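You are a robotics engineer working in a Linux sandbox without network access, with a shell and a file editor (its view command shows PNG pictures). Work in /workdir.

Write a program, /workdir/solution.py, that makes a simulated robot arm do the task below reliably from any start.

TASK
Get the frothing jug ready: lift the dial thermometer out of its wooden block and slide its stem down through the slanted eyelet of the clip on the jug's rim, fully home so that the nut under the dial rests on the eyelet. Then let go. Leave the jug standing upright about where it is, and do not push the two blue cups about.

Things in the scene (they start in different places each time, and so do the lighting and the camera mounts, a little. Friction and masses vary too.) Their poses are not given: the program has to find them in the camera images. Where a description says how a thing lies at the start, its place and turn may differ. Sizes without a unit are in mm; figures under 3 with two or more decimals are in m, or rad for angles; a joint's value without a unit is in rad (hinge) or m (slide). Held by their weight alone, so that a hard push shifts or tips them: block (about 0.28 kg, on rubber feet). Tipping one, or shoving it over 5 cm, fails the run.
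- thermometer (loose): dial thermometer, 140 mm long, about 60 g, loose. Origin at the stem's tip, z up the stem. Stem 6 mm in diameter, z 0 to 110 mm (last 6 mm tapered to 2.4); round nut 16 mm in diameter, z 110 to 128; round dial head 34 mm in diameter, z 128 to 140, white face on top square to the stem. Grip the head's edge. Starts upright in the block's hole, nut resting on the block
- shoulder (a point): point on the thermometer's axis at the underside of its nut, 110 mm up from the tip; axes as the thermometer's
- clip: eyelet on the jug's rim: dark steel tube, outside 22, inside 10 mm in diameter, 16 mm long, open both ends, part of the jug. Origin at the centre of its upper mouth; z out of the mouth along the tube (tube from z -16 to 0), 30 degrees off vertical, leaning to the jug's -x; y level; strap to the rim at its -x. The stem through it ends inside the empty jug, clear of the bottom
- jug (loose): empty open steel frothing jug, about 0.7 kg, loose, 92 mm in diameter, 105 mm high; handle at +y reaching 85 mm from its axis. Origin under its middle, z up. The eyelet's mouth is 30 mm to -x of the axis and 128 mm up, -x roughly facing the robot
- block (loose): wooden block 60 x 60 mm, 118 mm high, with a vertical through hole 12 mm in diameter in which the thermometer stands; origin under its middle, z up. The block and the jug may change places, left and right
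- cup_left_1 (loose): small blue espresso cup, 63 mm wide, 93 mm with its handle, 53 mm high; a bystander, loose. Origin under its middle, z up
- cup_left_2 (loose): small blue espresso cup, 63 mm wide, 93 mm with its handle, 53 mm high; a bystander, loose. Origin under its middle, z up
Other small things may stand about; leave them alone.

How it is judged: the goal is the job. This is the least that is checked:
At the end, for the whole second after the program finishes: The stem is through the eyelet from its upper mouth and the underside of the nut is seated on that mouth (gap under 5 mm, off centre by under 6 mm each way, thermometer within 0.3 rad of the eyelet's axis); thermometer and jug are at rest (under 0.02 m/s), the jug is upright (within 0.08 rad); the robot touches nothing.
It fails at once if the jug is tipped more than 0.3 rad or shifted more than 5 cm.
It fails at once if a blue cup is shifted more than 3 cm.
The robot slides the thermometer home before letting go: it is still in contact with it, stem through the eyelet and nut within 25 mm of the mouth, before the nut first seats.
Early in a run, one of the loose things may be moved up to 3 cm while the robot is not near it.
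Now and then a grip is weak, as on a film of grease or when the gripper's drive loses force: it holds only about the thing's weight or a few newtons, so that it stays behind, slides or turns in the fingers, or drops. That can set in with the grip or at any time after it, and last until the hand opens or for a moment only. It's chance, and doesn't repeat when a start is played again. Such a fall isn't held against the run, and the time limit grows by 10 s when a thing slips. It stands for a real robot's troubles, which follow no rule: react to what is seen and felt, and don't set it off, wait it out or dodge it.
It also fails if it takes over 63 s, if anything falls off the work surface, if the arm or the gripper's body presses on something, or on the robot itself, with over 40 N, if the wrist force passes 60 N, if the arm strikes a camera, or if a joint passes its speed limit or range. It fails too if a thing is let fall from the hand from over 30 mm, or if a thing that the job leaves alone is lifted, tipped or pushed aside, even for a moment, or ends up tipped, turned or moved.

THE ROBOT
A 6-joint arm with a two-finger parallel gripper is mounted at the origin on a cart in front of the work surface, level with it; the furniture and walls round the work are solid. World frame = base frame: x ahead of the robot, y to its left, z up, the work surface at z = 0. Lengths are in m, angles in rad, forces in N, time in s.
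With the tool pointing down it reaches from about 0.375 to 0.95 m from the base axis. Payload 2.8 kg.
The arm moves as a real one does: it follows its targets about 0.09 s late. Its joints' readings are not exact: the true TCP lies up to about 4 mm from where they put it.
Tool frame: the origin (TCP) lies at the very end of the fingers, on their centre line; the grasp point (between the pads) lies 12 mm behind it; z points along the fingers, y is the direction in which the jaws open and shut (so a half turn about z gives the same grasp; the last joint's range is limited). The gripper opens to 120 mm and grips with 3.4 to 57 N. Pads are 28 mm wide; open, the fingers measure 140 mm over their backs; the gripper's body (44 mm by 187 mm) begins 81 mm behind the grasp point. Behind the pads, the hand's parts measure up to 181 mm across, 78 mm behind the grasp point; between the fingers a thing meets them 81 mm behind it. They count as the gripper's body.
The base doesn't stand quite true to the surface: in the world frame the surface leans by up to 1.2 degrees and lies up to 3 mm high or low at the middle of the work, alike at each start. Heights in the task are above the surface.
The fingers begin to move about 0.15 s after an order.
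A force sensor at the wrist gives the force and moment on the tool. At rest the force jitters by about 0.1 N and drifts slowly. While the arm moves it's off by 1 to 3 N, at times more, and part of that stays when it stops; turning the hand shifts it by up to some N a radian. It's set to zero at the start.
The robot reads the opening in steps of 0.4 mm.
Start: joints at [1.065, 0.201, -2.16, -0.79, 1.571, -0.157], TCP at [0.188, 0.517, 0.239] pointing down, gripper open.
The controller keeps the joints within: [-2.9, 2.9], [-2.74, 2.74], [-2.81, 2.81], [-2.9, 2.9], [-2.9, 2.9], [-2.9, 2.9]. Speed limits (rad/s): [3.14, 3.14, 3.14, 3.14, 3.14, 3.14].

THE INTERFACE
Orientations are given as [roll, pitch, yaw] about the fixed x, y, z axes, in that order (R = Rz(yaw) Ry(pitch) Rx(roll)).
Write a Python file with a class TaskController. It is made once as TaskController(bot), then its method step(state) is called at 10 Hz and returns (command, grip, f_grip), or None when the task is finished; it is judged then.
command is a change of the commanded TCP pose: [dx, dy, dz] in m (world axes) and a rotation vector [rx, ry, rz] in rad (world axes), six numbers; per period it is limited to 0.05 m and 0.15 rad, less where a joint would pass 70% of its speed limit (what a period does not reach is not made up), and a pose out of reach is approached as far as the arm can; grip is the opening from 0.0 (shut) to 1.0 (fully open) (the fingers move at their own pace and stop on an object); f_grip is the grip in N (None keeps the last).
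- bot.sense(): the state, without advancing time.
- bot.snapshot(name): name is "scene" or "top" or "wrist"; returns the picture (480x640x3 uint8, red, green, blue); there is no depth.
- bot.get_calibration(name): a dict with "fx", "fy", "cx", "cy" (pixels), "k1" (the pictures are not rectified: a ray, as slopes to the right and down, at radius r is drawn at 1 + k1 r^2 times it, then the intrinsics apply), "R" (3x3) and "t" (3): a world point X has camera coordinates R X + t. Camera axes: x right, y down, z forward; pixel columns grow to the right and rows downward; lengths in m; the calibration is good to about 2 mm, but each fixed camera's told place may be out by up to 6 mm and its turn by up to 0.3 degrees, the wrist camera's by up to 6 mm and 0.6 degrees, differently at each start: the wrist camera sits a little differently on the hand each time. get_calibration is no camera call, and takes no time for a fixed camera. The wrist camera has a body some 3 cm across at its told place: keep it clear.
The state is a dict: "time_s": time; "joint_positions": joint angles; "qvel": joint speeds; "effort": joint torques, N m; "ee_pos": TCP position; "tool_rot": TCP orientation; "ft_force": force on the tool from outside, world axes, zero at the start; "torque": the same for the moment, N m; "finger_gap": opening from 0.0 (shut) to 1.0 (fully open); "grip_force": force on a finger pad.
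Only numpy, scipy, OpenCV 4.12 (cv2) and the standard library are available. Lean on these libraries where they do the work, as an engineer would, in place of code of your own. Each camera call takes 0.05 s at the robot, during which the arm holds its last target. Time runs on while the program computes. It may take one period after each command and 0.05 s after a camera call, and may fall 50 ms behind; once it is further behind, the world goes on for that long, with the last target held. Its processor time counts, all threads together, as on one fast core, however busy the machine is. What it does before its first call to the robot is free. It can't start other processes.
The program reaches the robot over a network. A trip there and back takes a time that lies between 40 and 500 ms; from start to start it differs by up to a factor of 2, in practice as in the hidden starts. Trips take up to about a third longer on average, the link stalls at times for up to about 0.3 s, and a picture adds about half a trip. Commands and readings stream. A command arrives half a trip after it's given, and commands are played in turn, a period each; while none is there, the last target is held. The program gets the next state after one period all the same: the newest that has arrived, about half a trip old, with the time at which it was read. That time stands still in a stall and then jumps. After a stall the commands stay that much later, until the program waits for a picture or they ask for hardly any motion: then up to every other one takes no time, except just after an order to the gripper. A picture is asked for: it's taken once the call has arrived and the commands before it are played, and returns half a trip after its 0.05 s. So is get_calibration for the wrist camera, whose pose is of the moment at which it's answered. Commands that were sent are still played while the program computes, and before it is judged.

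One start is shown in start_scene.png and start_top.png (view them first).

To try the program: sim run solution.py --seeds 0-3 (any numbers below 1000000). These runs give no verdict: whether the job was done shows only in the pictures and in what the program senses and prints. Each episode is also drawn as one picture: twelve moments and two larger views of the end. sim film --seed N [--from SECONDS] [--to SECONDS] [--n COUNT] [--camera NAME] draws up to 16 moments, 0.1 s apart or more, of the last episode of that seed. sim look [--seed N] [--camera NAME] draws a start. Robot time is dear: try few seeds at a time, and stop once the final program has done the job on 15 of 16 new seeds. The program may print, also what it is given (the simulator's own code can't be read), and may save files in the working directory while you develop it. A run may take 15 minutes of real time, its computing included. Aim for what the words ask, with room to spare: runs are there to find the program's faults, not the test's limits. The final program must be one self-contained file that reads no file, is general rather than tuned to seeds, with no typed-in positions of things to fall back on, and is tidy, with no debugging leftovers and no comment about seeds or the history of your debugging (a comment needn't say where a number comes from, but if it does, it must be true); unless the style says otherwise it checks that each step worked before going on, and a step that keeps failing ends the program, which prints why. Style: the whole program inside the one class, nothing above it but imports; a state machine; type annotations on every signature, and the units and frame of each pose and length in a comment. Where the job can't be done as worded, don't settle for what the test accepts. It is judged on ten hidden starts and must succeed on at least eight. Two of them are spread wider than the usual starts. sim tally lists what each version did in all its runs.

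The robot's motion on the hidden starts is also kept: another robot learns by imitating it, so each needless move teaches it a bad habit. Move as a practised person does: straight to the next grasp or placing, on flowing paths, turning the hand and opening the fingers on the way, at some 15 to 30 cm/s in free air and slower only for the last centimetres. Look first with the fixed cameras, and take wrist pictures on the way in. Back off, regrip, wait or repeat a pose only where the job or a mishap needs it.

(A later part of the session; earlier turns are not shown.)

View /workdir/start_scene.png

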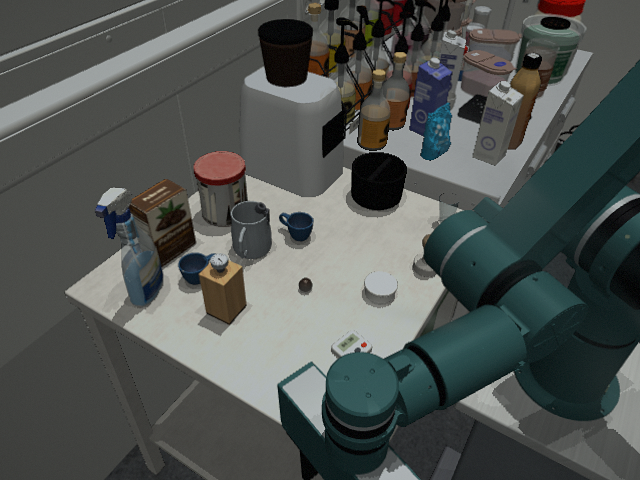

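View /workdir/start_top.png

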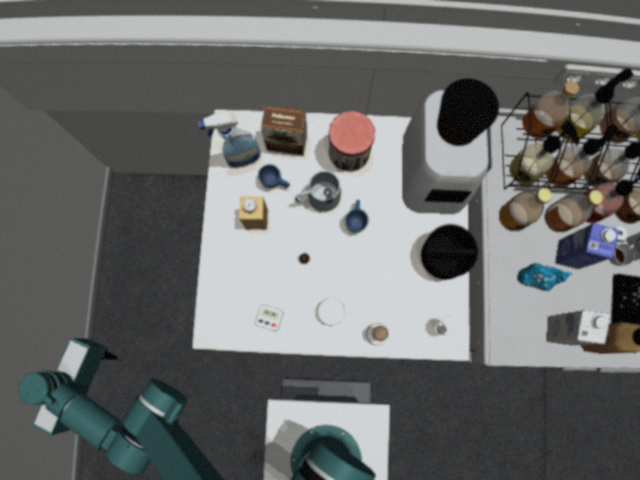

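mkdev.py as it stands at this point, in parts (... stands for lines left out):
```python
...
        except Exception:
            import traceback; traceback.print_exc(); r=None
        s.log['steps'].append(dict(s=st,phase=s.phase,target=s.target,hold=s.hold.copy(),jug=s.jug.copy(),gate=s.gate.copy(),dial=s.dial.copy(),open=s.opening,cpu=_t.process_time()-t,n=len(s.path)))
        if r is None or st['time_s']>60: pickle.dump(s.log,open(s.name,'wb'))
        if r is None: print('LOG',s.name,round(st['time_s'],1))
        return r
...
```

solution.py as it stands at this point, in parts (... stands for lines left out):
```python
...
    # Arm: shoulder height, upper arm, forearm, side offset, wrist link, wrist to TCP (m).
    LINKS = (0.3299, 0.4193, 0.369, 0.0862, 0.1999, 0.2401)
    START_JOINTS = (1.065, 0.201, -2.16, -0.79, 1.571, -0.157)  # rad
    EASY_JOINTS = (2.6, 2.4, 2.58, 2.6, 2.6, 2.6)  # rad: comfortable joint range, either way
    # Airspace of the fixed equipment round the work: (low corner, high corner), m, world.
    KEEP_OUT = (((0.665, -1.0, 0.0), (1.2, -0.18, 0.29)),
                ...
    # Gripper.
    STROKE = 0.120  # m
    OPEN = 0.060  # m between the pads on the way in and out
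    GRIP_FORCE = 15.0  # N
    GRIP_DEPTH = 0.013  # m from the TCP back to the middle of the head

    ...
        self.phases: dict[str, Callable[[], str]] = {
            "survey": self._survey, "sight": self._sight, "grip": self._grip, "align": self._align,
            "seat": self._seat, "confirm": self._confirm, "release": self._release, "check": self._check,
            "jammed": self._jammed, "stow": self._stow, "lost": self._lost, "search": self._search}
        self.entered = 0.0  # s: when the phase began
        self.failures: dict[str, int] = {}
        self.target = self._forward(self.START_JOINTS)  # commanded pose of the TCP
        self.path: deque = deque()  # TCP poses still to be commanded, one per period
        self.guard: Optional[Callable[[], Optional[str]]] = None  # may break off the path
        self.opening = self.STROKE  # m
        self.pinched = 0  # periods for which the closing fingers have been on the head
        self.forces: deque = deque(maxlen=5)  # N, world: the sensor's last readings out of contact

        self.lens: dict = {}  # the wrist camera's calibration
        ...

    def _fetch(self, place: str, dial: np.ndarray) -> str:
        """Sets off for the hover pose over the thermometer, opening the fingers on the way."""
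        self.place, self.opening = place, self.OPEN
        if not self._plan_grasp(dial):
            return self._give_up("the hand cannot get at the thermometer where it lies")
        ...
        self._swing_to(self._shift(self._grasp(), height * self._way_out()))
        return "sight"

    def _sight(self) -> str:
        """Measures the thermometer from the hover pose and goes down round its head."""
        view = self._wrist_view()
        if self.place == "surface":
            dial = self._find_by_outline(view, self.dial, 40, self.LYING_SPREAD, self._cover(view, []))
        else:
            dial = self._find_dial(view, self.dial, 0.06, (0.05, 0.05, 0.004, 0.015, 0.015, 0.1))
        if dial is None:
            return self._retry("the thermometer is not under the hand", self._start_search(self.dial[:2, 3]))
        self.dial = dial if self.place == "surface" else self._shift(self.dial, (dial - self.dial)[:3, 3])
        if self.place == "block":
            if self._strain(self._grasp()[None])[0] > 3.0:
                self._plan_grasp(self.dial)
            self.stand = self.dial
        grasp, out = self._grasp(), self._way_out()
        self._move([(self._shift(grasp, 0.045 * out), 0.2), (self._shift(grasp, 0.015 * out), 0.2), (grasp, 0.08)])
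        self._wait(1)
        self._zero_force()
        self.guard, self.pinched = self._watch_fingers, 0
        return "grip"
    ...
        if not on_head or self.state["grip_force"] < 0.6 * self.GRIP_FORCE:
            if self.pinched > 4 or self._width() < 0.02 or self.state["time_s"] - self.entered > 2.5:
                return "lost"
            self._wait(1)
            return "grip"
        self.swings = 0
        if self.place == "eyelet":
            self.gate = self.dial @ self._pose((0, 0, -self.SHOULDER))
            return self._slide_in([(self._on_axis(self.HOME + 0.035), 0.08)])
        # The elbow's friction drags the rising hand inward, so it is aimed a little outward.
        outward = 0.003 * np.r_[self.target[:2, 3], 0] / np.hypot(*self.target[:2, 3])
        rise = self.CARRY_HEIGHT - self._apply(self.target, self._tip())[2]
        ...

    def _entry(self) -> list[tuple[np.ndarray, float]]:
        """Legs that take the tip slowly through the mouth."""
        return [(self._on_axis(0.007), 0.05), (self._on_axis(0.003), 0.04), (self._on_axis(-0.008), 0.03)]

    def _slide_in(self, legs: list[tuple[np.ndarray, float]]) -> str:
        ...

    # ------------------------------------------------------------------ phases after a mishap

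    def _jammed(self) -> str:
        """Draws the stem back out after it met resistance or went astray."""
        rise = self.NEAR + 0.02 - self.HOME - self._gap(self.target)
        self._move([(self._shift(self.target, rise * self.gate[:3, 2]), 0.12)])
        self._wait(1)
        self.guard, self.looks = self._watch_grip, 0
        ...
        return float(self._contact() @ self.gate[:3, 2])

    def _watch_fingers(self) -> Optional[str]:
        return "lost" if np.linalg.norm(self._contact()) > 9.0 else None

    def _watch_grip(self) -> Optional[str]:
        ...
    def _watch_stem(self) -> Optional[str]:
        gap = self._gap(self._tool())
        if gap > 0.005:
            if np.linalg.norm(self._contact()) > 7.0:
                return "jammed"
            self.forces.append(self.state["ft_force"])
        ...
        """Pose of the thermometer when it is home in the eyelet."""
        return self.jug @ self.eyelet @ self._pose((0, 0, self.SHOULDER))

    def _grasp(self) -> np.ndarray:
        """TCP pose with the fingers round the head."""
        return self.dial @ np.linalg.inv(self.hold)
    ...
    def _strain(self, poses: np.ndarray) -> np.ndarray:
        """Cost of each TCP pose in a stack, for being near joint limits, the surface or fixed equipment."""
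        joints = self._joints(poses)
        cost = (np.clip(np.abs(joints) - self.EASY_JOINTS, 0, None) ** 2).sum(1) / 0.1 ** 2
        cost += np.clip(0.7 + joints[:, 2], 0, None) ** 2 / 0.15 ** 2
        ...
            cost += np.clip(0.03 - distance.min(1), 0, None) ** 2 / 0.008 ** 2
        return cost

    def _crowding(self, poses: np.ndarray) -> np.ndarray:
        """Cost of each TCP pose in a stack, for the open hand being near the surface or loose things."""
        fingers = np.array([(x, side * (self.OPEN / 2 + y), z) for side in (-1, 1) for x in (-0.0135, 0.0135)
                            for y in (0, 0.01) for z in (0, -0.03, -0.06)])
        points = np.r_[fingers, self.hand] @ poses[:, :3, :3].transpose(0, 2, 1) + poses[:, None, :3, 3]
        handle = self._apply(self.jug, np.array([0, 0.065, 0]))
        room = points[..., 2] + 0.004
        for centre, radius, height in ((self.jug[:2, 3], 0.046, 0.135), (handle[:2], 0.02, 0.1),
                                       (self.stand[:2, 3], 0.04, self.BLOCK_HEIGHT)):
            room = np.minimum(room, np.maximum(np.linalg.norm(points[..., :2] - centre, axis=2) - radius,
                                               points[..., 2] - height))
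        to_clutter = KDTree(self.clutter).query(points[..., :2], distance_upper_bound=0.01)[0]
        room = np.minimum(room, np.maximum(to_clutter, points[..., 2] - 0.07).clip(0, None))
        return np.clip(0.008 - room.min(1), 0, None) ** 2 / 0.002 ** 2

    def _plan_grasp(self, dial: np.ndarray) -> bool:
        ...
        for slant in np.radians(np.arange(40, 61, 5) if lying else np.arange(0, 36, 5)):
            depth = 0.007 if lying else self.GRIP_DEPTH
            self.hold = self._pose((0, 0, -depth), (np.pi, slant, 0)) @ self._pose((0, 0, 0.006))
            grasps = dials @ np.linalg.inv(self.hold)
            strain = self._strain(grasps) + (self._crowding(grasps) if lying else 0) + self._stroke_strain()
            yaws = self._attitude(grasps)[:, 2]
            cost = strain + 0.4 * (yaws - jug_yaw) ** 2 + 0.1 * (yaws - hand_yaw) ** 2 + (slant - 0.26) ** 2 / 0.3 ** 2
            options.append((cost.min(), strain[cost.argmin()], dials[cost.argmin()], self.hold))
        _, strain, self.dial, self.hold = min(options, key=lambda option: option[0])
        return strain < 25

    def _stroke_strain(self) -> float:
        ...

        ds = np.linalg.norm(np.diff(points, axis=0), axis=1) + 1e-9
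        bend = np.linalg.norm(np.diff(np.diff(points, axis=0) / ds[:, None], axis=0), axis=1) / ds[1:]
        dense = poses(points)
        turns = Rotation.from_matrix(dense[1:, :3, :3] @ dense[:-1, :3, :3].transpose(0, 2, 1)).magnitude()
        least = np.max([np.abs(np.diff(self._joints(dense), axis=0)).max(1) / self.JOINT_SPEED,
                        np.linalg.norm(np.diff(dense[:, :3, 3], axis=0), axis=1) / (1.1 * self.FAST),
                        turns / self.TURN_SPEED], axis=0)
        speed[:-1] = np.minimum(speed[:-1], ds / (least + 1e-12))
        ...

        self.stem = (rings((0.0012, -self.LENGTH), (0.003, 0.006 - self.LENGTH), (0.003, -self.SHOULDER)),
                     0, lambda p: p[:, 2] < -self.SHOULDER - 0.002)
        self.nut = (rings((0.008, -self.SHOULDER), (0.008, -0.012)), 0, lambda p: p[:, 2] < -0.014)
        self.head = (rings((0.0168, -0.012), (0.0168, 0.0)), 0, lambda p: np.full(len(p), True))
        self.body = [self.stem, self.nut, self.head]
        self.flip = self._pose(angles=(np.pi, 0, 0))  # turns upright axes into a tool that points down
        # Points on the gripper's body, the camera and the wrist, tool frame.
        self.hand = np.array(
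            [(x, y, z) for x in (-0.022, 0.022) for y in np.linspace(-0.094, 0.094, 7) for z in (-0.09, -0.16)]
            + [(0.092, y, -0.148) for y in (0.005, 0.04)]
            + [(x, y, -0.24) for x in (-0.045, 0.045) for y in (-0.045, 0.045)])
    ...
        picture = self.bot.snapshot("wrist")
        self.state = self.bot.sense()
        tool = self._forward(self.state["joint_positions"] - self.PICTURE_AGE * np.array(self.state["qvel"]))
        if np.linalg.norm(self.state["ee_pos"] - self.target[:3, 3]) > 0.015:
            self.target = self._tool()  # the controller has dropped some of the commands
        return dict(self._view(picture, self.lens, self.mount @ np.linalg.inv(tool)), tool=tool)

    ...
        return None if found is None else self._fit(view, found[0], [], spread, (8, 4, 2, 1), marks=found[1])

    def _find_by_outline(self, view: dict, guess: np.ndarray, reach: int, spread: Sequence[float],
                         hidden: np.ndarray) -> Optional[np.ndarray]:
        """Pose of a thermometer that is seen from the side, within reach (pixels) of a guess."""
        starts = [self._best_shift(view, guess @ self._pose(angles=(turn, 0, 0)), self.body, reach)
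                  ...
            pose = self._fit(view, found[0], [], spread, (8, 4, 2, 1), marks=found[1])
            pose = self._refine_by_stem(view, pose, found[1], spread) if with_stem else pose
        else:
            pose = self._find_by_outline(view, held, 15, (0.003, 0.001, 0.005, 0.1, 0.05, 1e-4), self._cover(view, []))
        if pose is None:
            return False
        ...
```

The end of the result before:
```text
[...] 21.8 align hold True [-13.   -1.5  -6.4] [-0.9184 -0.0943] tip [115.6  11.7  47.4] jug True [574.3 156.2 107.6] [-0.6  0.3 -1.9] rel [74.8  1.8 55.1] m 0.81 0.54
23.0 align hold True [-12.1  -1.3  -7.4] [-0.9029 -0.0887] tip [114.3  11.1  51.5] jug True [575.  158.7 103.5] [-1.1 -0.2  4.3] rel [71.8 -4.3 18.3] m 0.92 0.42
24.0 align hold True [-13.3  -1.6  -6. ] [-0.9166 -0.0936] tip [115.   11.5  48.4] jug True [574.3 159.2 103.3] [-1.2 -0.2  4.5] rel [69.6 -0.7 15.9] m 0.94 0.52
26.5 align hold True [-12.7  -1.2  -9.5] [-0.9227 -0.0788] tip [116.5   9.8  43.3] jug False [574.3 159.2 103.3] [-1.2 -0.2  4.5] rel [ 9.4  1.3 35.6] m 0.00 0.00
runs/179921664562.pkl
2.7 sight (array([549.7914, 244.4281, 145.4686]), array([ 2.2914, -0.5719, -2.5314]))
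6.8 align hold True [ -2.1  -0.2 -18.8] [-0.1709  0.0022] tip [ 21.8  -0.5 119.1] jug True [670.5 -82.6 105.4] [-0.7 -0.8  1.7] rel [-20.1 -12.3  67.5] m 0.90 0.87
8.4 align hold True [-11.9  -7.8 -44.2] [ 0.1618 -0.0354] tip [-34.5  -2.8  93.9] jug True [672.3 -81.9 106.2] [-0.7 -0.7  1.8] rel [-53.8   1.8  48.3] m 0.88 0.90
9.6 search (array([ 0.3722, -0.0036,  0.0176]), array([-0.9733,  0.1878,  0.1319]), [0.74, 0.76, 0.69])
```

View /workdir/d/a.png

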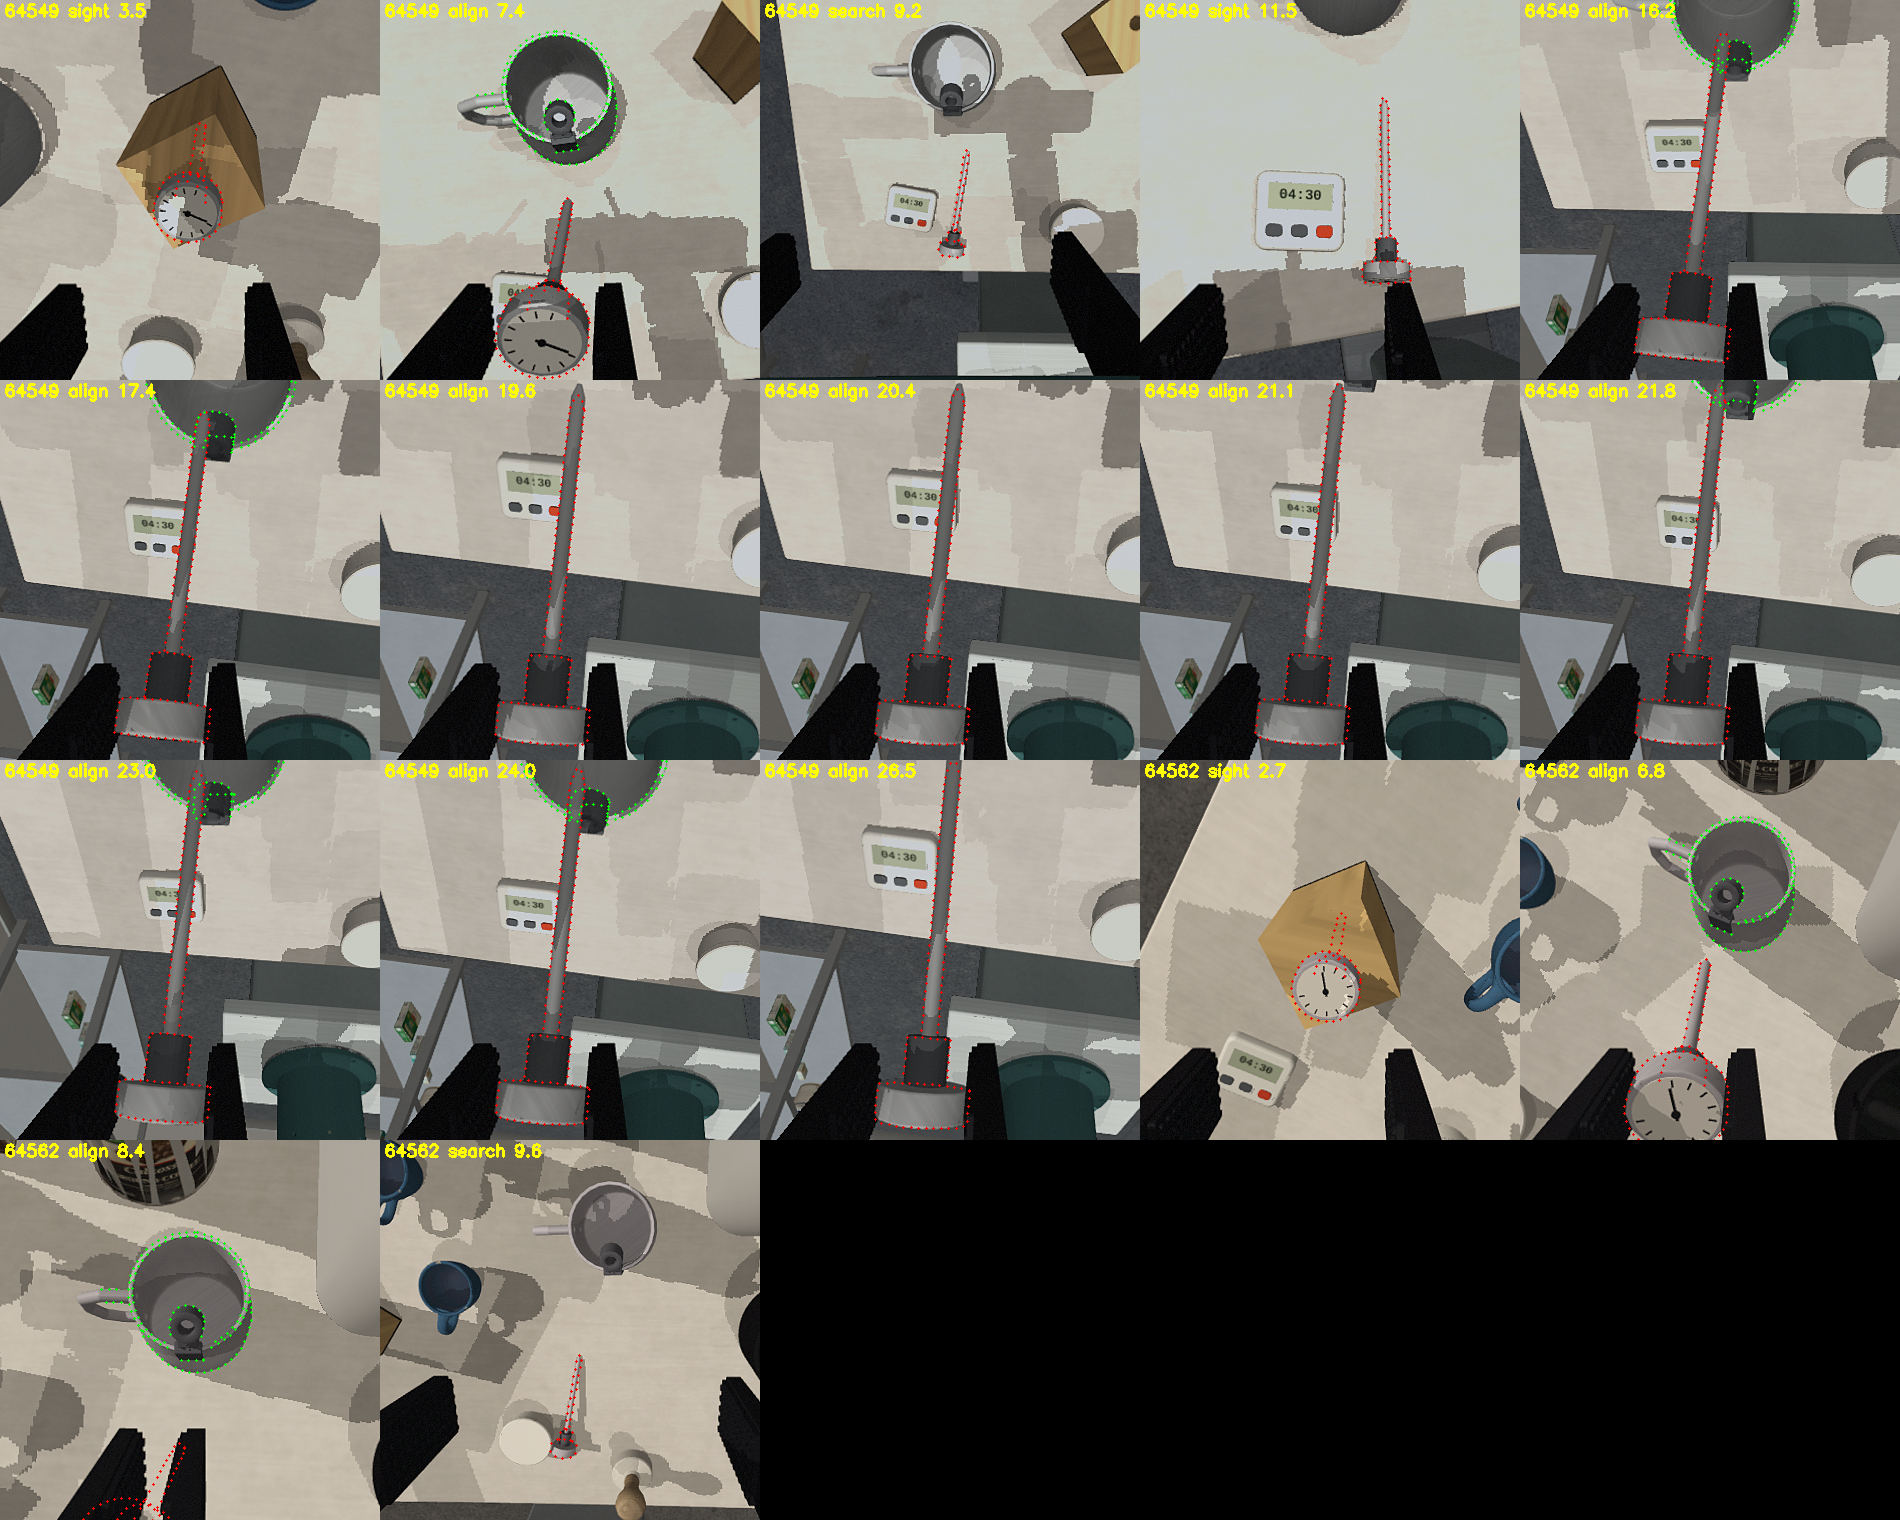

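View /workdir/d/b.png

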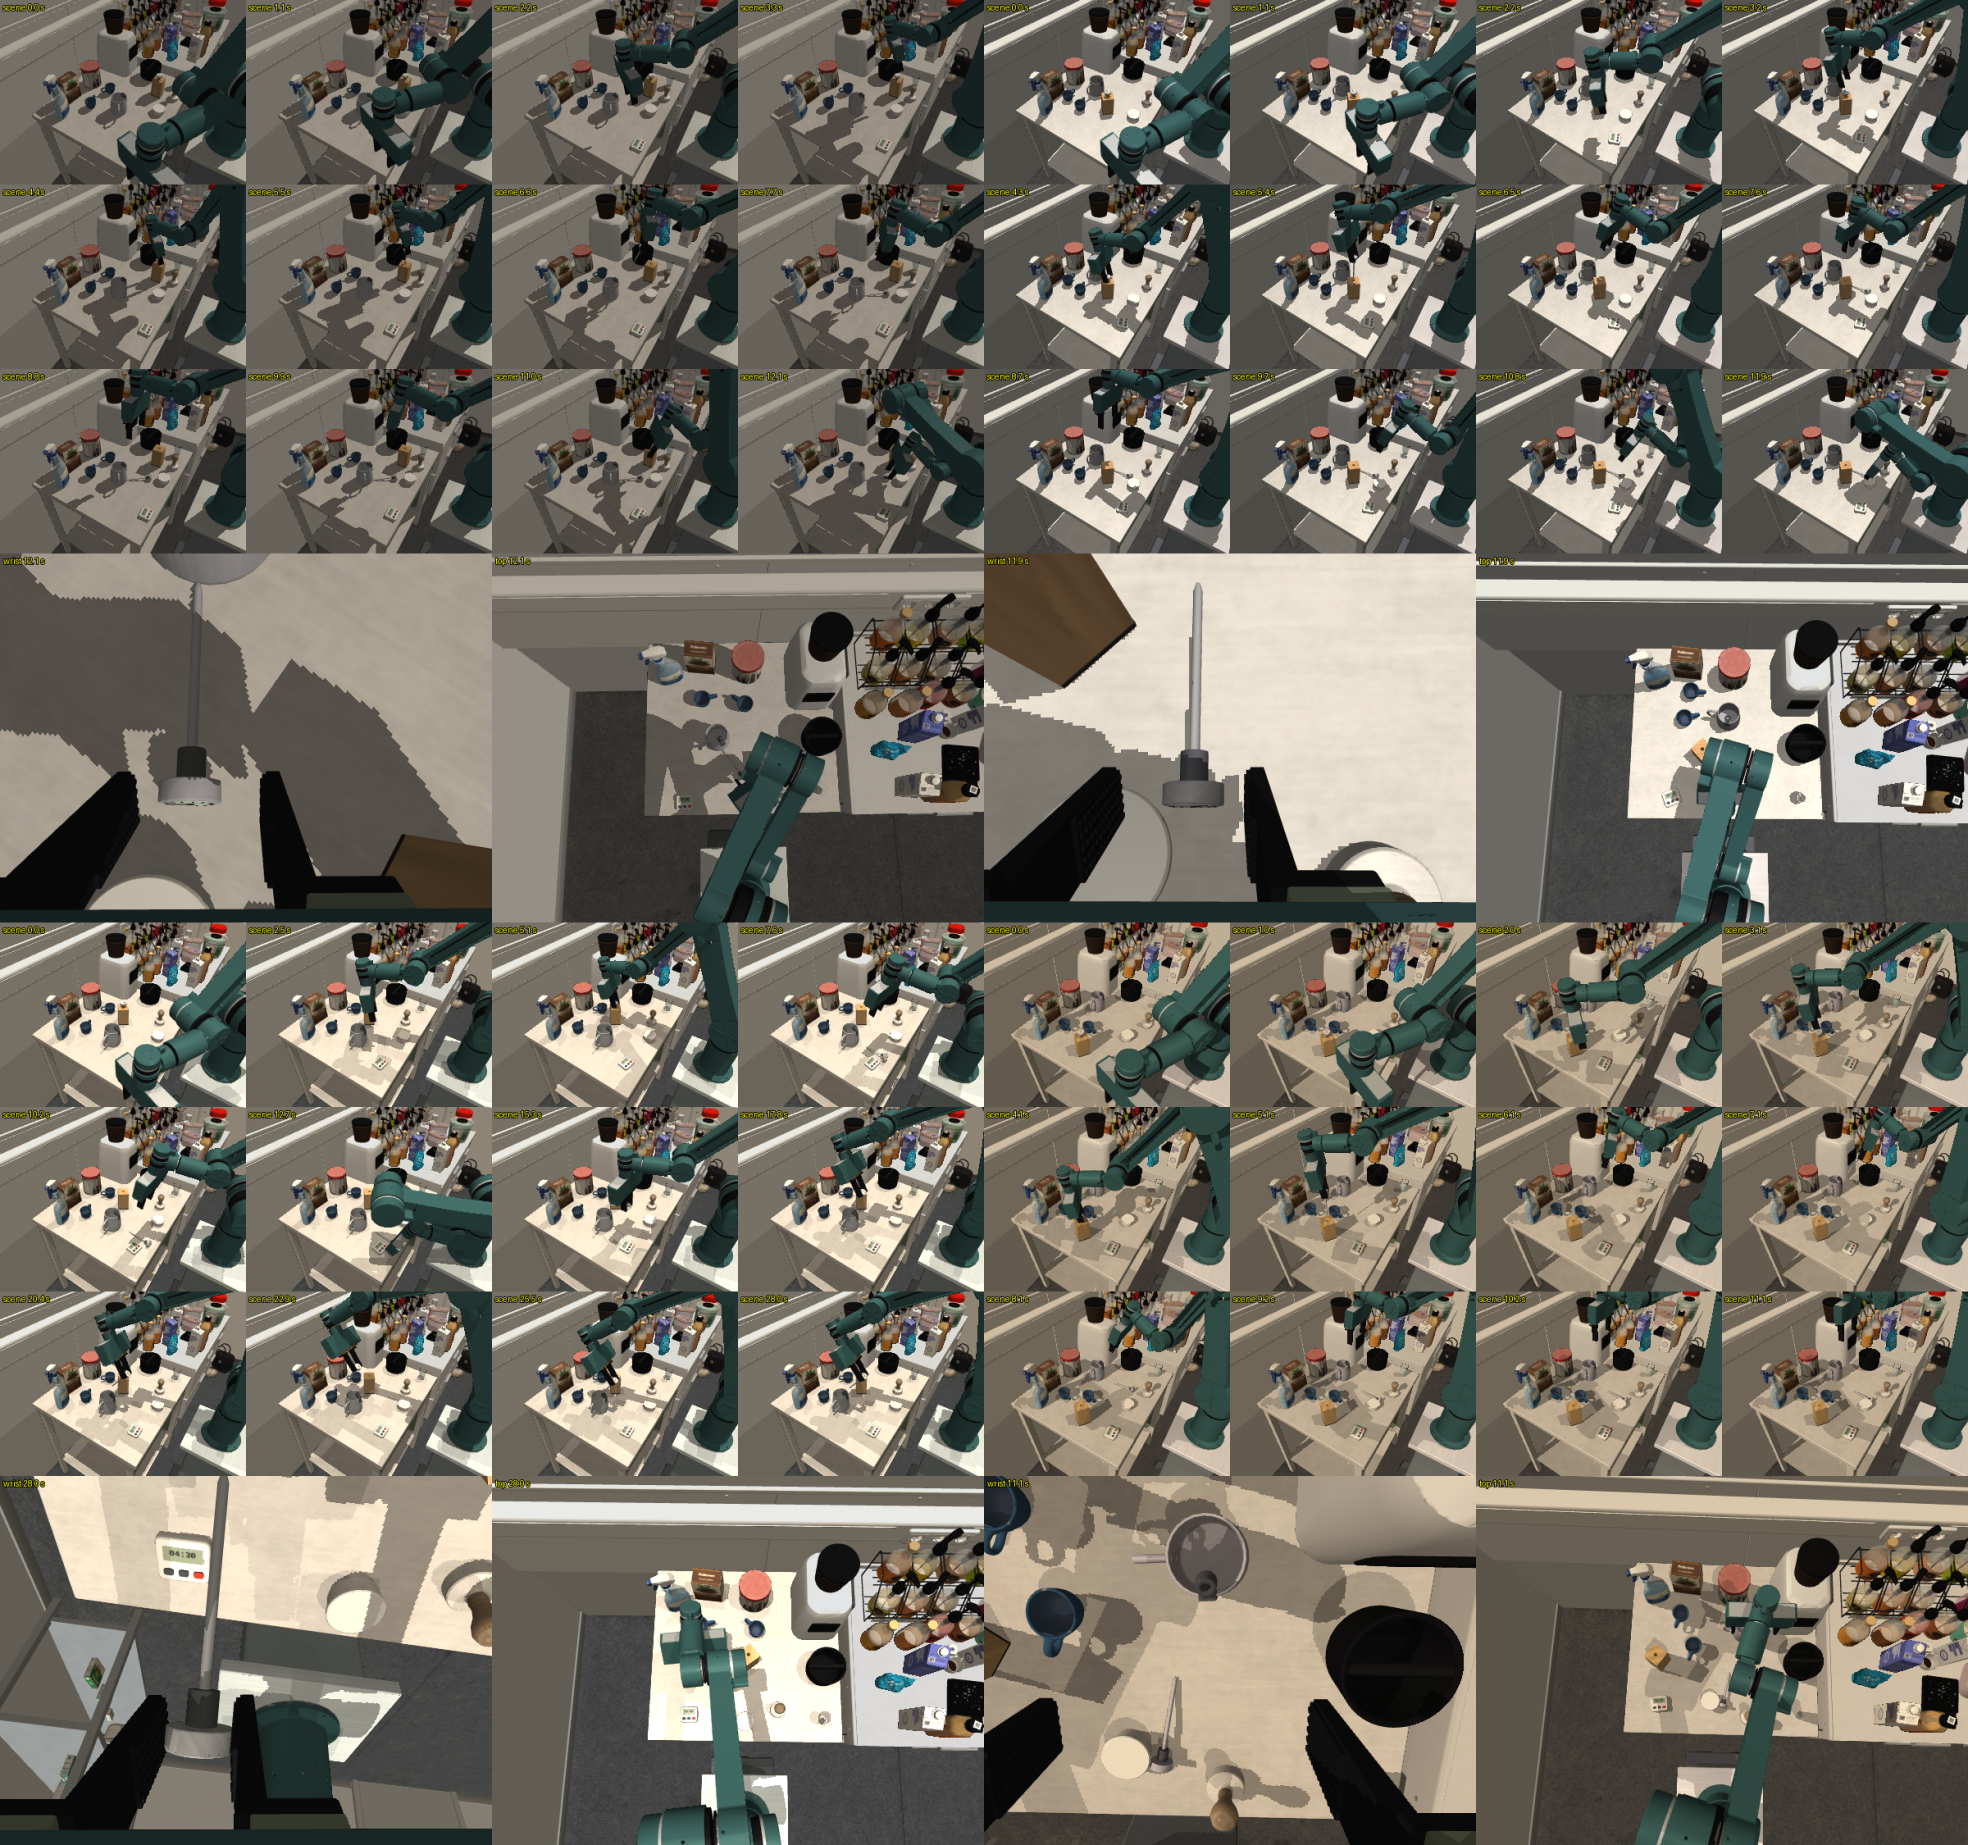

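```bash
cd /workdir; python3 - <<'E'
s=open('solution.py').read()
def rep(a,b):
    global s
    assert a in s,a
    s=s.replace(a,b)
def between(a,b,new):
    global s
    i=s.index(a);j=s.index(b,i);s=s[:i]+new+s[j:]
between("        self.place, self.opening = place","    def _sight",'''        self.place, self.opening = place, self.NARROW if place == "surface" else self.OPEN
        if not self._plan_grasp(dial):
            return self._give_up("the hand cannot get at the thermometer where it lies")
        self._swing_to(self._raised(self.dial, 1.0))
        return "sight"

''')
between("        grasp, out = self._grasp()","        self._wait(1)",'''        fast, slow = (0.15, 0.04) if self.place == "surface" else (0.2, 0.08)
        self._move([(self._raised(self.dial, 0.5), fast), (self._raised(self.dial, 0.25), fast),
                    (self._raised(self.dial, 0.0), slow)])
''')
rep("self._strain(self._grasp()[None])[0] > 3.0","self._strain(self._raised(self.dial[None], 0.0))[0] > 3.0")
between("    def _grasp(","    def _gap(",'''    def _raised(self, dials: np.ndarray, share: float) -> np.ndarray:
        """TCP poses on the way between the grasp (share 0) and the hover pose (1), for dial poses.

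        The way runs along the stem, or for a lying thermometer on an arc round its tip.
        """
        way = self._pose((0, 0, share * self.HOVER))
        if self.place == "surface":
            way = (self._pose((share * 0.045, 0, -self.LENGTH), (0, share * 0.65, 0))
                   @ self._pose((0, 0, self.LENGTH)))
        return dials @ way @ np.linalg.inv(self.hold)

''')
between("        # The elbow's friction","        self._wait(1)\n        self.guard = self._watch_grip",'''        if self.place == "surface":
            start = self._raised(self.dial, 1.0)
        else:  # the elbow's friction drags the rising hand inward, so it is aimed a little outward
            outward = self.target[:2, 3] / np.hypot(*self.target[:2, 3])
            start = self._shift(self.target, (*(0.003 * outward), 0.02))
        rise = self.CARRY_HEIGHT - self._apply(start, self._tip())[2]
        self.place, self.looks = "eyelet", 0
        self._choose_gate()
        self._move([(start, 0.2), (self._shift(start, (0, 0, rise)), 0.2), (self._station(self.FAR), self.FAST)],
                   pivot=self._tip(), blend=0.033)
''')
between("            grasps = dials @","            cost = strain + 0.4",'''            grasps = self._raised(dials, 0.0)
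            strain = self._strain(grasps)
            if lying:
                way = [self._raised(dials, share) for share in (0.0, 0.25, 0.5, 0.75, 1.0)]
                strain = np.max([self._strain(poses) + self._crowding(poses, dial) for poses in way], axis=0)
            strain = np.maximum(strain, self._stroke_strain()) if lying else strain + self._stroke_strain()
            yaws = self._attitude(grasps)[:, 2]
''')
rep("return strain < 25","return strain < 5.0 or not lying")
rep("def _crowding(self, poses: np.ndarray)","def _crowding(self, poses: np.ndarray, dial: np.ndarray)")
rep("for the open hand being near the surface or loose things.","for being near loose things or the surface under a lying dial.")
rep("side * (self.OPEN / 2 + y)","side * (self.NARROW / 2 + y)")
rep("room = points[..., 2] + 0.004","room = points[..., 2] - (dial[2, 3] - self.HEAD / 2) + 0.007")
rep("(self.stand[:2, 3], 0.04,","(self.stand[:2, 3], 0.046,")
rep("0.008 - room.min(1), 0, None) ** 2 / 0.002 ** 2","0.01 - room.min(1), 0, None) ** 2 / 0.002 ** 2")
rep("distance_upper_bound=0.01","distance_upper_bound=0.02")
rep("np.linspace(-0.094, 0.094, 7)","np.linspace(-0.094, 0.094, 9)")
rep("    GRIP_FORCE =","    NARROW = 0.048  # m between the pads on the way down to the surface\n    GRIP_FORCE =")
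rep('''        return "lost" if np.linalg.norm(self._contact()) > 9.0 else None''','''        if np.linalg.norm(self._contact()) > 6.0:
            return "bumped"
        self.forces.append(self.state["ft_force"])
        return None''')
rep('''"jammed": self._jammed, "stow": self._stow, "lost": self._lost, "search": self._search}''','''"bumped": self._bumped, "jammed": self._jammed, "stow": self._stow, "lost": self._lost,
            "search": self._search}''')
rep("    def _jammed(",'''    def _bumped(self) -> str:
        """Goes back up for another look after the fingers met something on the way down."""
        self._move([(self._raised(self.dial, 1.0), 0.2)])
        return self._retry("the fingers met something on the way to the head", "sight")

    def _jammed(''')
rep("self._contact()) > 7.0","self._contact()) > 5.5");rep("deque(maxlen=5)","deque(maxlen=9)")
rep("(self._on_axis(-0.008), 0.03)","(self._on_axis(-0.012), 0.035)")
rep("self.target[:3, 3]) > 0.015:\n            self.target = self._tool()  # the controller has dropped some of the commands","self.target[:3, 3]) > (0.002 if self.overreached else 0.015):\n            self.target = self._tool()  # the controller has dropped part of the commands\n        self.overreached = False")
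rep("        dense = poses(points)\n","        dense = poses(points)\n        joints = self._joints(dense)\n        self.overreached |= bool((np.abs(joints) > self.JOINT_RANGE).any())\n")
rep("np.diff(self._joints(dense), axis=0)","np.diff(joints, axis=0)")
rep("    EASY_JOINTS","    JOINT_RANGE = (2.9, 2.74, 2.81, 2.9, 2.9, 2.9)  # rad, either way\n    EASY_JOINTS")
rep("        self.opening = self.STROKE  # m\n","        self.overreached = False  # whether a path since the last picture left the joints' range\n        self.opening = self.STROKE  # m\n")
rep("(0.003, 0.001, 0.005, 0.1, 0.05, 1e-4), self._cover(view, []))","(0.001, 0.0005, 0.003, 0.1, 0.01, 1e-4), None)")
rep("                         hidden: np.ndarray) -> Optional[np.ndarray]:","                         hidden: Optional[np.ndarray]) -> Optional[np.ndarray]:")
rep("(0.008, -0.012)), 0, lambda","(0.008, -0.012)), 1, lambda")
rep("self._move([(self._shift(self.target, rise * self.gate[:3, 2]), 0.12)])","out = self._shift(self.target, rise * self.gate[:3, 2])\n        self._move([(out, 0.12), (self._shift(out, (self._sidestep(self.FAR) + 0.001) * self.gate[:3, 0]), 0.12)],\n                   blend=0.005)")
open('solution.py','w').write(s)
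m=open('mkdev.py').read().replace("if r is None or st['time_s']>60:","if r is None or (getattr(s,'when',None) and len(s.log['steps'])%10==0):");open('mkdev.py','w').write(m)
E
(cat inj_drop.py; echo "LO,HI,REL=-12,8,True") > inj.py; python3 mkdev.py inj.py; mv runs/* old/; sim run dev.py --seeds 24-29 | grep -v drawn; python3 summ.py runs/*; python3 view.py runs/*
```

View /workdir/d/a.png

```text
seed 24: ran (16.83 s, 0.92 s of it while the program computed)
  peaks (forces smoothed over 0.04 s; joint_speed as a share of its limit): {'wrist_N': 1.69, 'joint_speed': 0.5}
  printed:
    drop at step 42 of 39
    10.5 s: the thermometer is not firmly in the hand.
    Giving up: the thermometer is nowhere to be seen where it can be picked up.
    LOG runs/179921687693.pkl 15.1
seed 25: ran (10.19 s, 0.36 s of it while the program computed)
  peaks (forces smoothed over 0.04 s; joint_speed as a share of its limit): {'wrist_N': 2.65, 'joint_speed': 0.36}
  printed:
    drop at step 20 of 20
    7.5 s: the thermometer is not firmly in the hand.
    Giving up: the hand cannot get at the thermometer where it lies.
    LOG runs/179921687787.pkl 8.4
seed 26: ran (9.72 s, 0.27 s of it while the program computed)
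  peaks (forces smoothed over 0.04 s; joint_speed as a share of its limit): {'wrist_N': 2.79, 'joint_speed': 0.4}
  printed:
    drop at step 17 of 19
    6.8 s: the thermometer has slipped in the fingers.
    7.3 s: the thermometer is not firmly in the hand.
    Giving up: the hand cannot get at the thermometer where it lies.
    LOG runs/179921687774.pkl 8.0
seed 27: ran (24.58 s, 0.42 s of it while the program computed)
  peaks (forces smoothed over 0.04 s; joint_speed as a share of its limit): {'wrist_N': 13.39, 'joint_speed': 0.44}
  printed:
    drop at step 23 of 23
    8.0 s: the thermometer is not firmly in the hand.
    The thermometer rests in the eyelet.
    LOG runs/179921687754.pkl 23.1
seed 28: ran (11.17 s, 0.39 s of it while the program computed)
  peaks (forces smoothed over 0.04 s; joint_speed as a share of its limit): {'wrist_N': 2.69, 'joint_speed': 0.39}
  printed:
    drop at step 27 of 24
    8.5 s: the thermometer is not firmly in the hand.
    Giving up: the hand cannot get at the thermometer where it lies.
    LOG runs/179921691812.pkl 9.4
seed 29: ran (15.89 s, 0.92 s of it while the program computed)
  peaks (forces smoothed over 0.04 s; joint_speed as a share of its limit): {'wrist_N': 2.8, 'joint_speed': 0.3}
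  printed:
    drop at step 27 of 22
    7.8 s: the stem or the eyelet is not clear in the wrist picture.
    8.6 s: the thermometer is not firmly in the hand.
    Giving up: the thermometer is nowhere to be seen where it can be picked up.
    LOG runs/179921691915.pkl 14.3
6 run
87693.pkl T 15.1 pics SuSuSiAlSeSeSeSe lift [-0.8 -0.1] mingrip 0.0 elbow -2.51
87754.pkl T 23.1 pics SuSuSiAlSeSiAlAlCoCh lift [-15.   -6.8] entry 3.2 run 1.5 Fway 2.0 endgap -0.6 Fseat 4.6 mingrip 0.0 elbow -2.44 | shoulder [-1.9 -0.1  0.7] tilt 0.01 jugmove 0.5
87774.pkl T 8.0 pics SuSuSiAlSe lift [-2.3  0.4] mingrip 0.0 elbow -2.51
87787.pkl T 8.4 pics SuSuSiAlSe lift [-1.4 -0.1] mingrip 0.0 elbow -2.54
91812.pkl T 9.4 pics SuSuSiAlAlSe lift [-3.1 -0.4] mingrip 0.0 elbow -2.61
91915.pkl T 14.3 pics SuSuSiAlAlAlSeSeSeSe lift [-3.6 -0.3] mingrip 0.0 elbow -2.59
runs/179921687693.pkl
3.8 sight (array([ 619.3762, -173.3012,  149.2571]), array([  6.8762, -15.8012,   1.2571]))
9.6 align hold True [ -0.8  -0.4 -19.8] [-0.4079 -0.0011] tip [ 56.3  -0.3 108. ] jug True [446.  252.6 101.6] [-0.3 -1.6 -9.2] rel [ 5.7 10.6 63.5] m 0.91 0.93
11.7 search None
12.7 search None
13.7 search None
15.2 search None
runs/179921687754.pkl
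3.4 sight (array([566.5648, -44.3305, 147.5412]), array([-3.4352, -4.3305, -0.4588]))
7.4 align hold True [ -5.1  -0.9 -10.7] [-0.2679 -0.0084] tip [ 32.4   0.2 124.2] jug True [639.  249.8 105. ] [-1.2 -1.3 10.8] rel [-21.1  10.1  62.7] m 0.91 0.94
9.0 search (array([0.4089, 0.2748, 0.011 ]), array([0.3757, 0.9195, 0.1157]), [0.66, 0.83, 0.82])
11.8 sight (array([409.7828, 278.3879,   9.6833]), array([ 0.9295,  3.5669, -1.2672]))
18.5 align hold True [ -1.5  -0.4 -12.2] [-0.6536 -0.0377] tip [90.   4.9 93.7] jug True [641.2 250.2 104.3] [-1.3 -0.8 11.8] rel [71.3 -3.8 56.3] m 0.98 0.59
19.7 align hold True [ -1.5  -0.4 -12.1] [-0.6531 -0.0372] tip [89.9  4.8 93.8] jug True [640.4 250.7 104.2] [-1.8 -0.5 11.9] rel [11.7 -1.3 14.1] m 0.98 0.69
22.2 confirm hold True [ -1.4  -0.4 -12.4] [-0.6504 -0.0377] tip [89.7  4.9 93.8] jug False [640.4 250.7 104.2] [-1.8 -0.5 11.9] rel [   1.4    0.3 -110.4] m 0.48 0.56
23.3 check 
runs/179921687774.pkl
3.2 sight (array([526.948 , 108.03  , 145.6279]), array([ 9.448 , -6.97  , -2.3721]))
6.8 align hold True [ -7.7  22.7 -12.6] [ 0.2575 -0.2181] tip [-43.7  53.2 119.2] jug True [462.7 -27.8 114.7] [  0.   -0.  -21.7] rel [-85.4 -73.1  91.9] m 0.67 0.31
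8.2 search (array([ 0.2548, -0.0026,  0.0187]), array([-0.9864,  0.1143,  0.1182]), [0.81, 0.36, 0.69])
runs/179921687787.pkl
3.3 sight (array([592.7587,  24.4715, 146.7755]), array([ 7.7587, -3.0285, -1.2245]))
6.9 align hold True [-5.5  0.1 -9.6] [-0.3329 -0.0054] tip [ 41.1   0.8 122.4] jug True [ 532.  -106.7  105.6] [-0.4 -1.  11. ] rel [-16.2   0.8  53.9] m 0.98 0.84
8.6 search (array([ 0.3575, -0.0628,  0.0152]), array([-0.91  ,  0.3933,  0.131 ]), [0.66, 0.83, 0.63])
runs/179921691812.pkl
3.2 sight (array([624.2796, 136.8524, 147.5484]), array([  6.7796, -10.6476,  -0.4516]))
7.3 align hold True [ -4.5  -0.1 -17.4] [-0.3567  0.0067] tip [ 45.4  -1.  113.4] jug True [ 509.9 -103.2  106.1] [-0.7 -1.3  8.2] rel [-2.9  1.2 57.4] m 0.97 0.93
8.5 align hold True [ -4.6  10.6 -40.7] [ 0.4621 -0.3094] tip [-69.3  54.   75.6] jug True [ 510.2 -102.9  106.5] [-0.8 -1.2  8.2] rel [-93.5 -55.7  90.7] m 0.97 0.90
9.6 search (array([ 0.4695, -0.2793,  0.0162]), array([-0.4271, -0.8952,  0.1274]), [0.79, 0.91, 0.64])
runs/179921691915.pkl
3.0 sight (array([547.1853, 106.5165, 145.1158]), array([ 7.1853, -5.9835, -2.8842]))
6.8 align hold True [ -3.6  -0.6 -18.5] [-0.3485  0.0033] tip [ 45.2  -1.1 112.7] jug True [ 502.1 -105.   104.4] [-0.6 -0.9 13.7] rel [-4.   5.  59.5] m 0.91 0.90
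7.8 align hold False [ -3.6  -0.6 -18.5] [-0.3485  0.0033] tip [ 45.2  -1.1 112.7] jug True [ 502.4 -104.8  104.4] [-0.6 -0.7 13.6] rel [ 0.8 -1.6 15. ] m 0.98 0.91
8.6 align hold False [ -3.6  -0.6 -18.5] [-0.3485  0.0033] tip [ 45.2  -1.1 112.7] jug True [ 502.7 -105.2  104.5] [-0.7 -0.8 13.7] rel [17.2  1.  31.5] m 0.98 0.77
9.7 search None
11.1 search None
12.7 search None
14.4 search None
```

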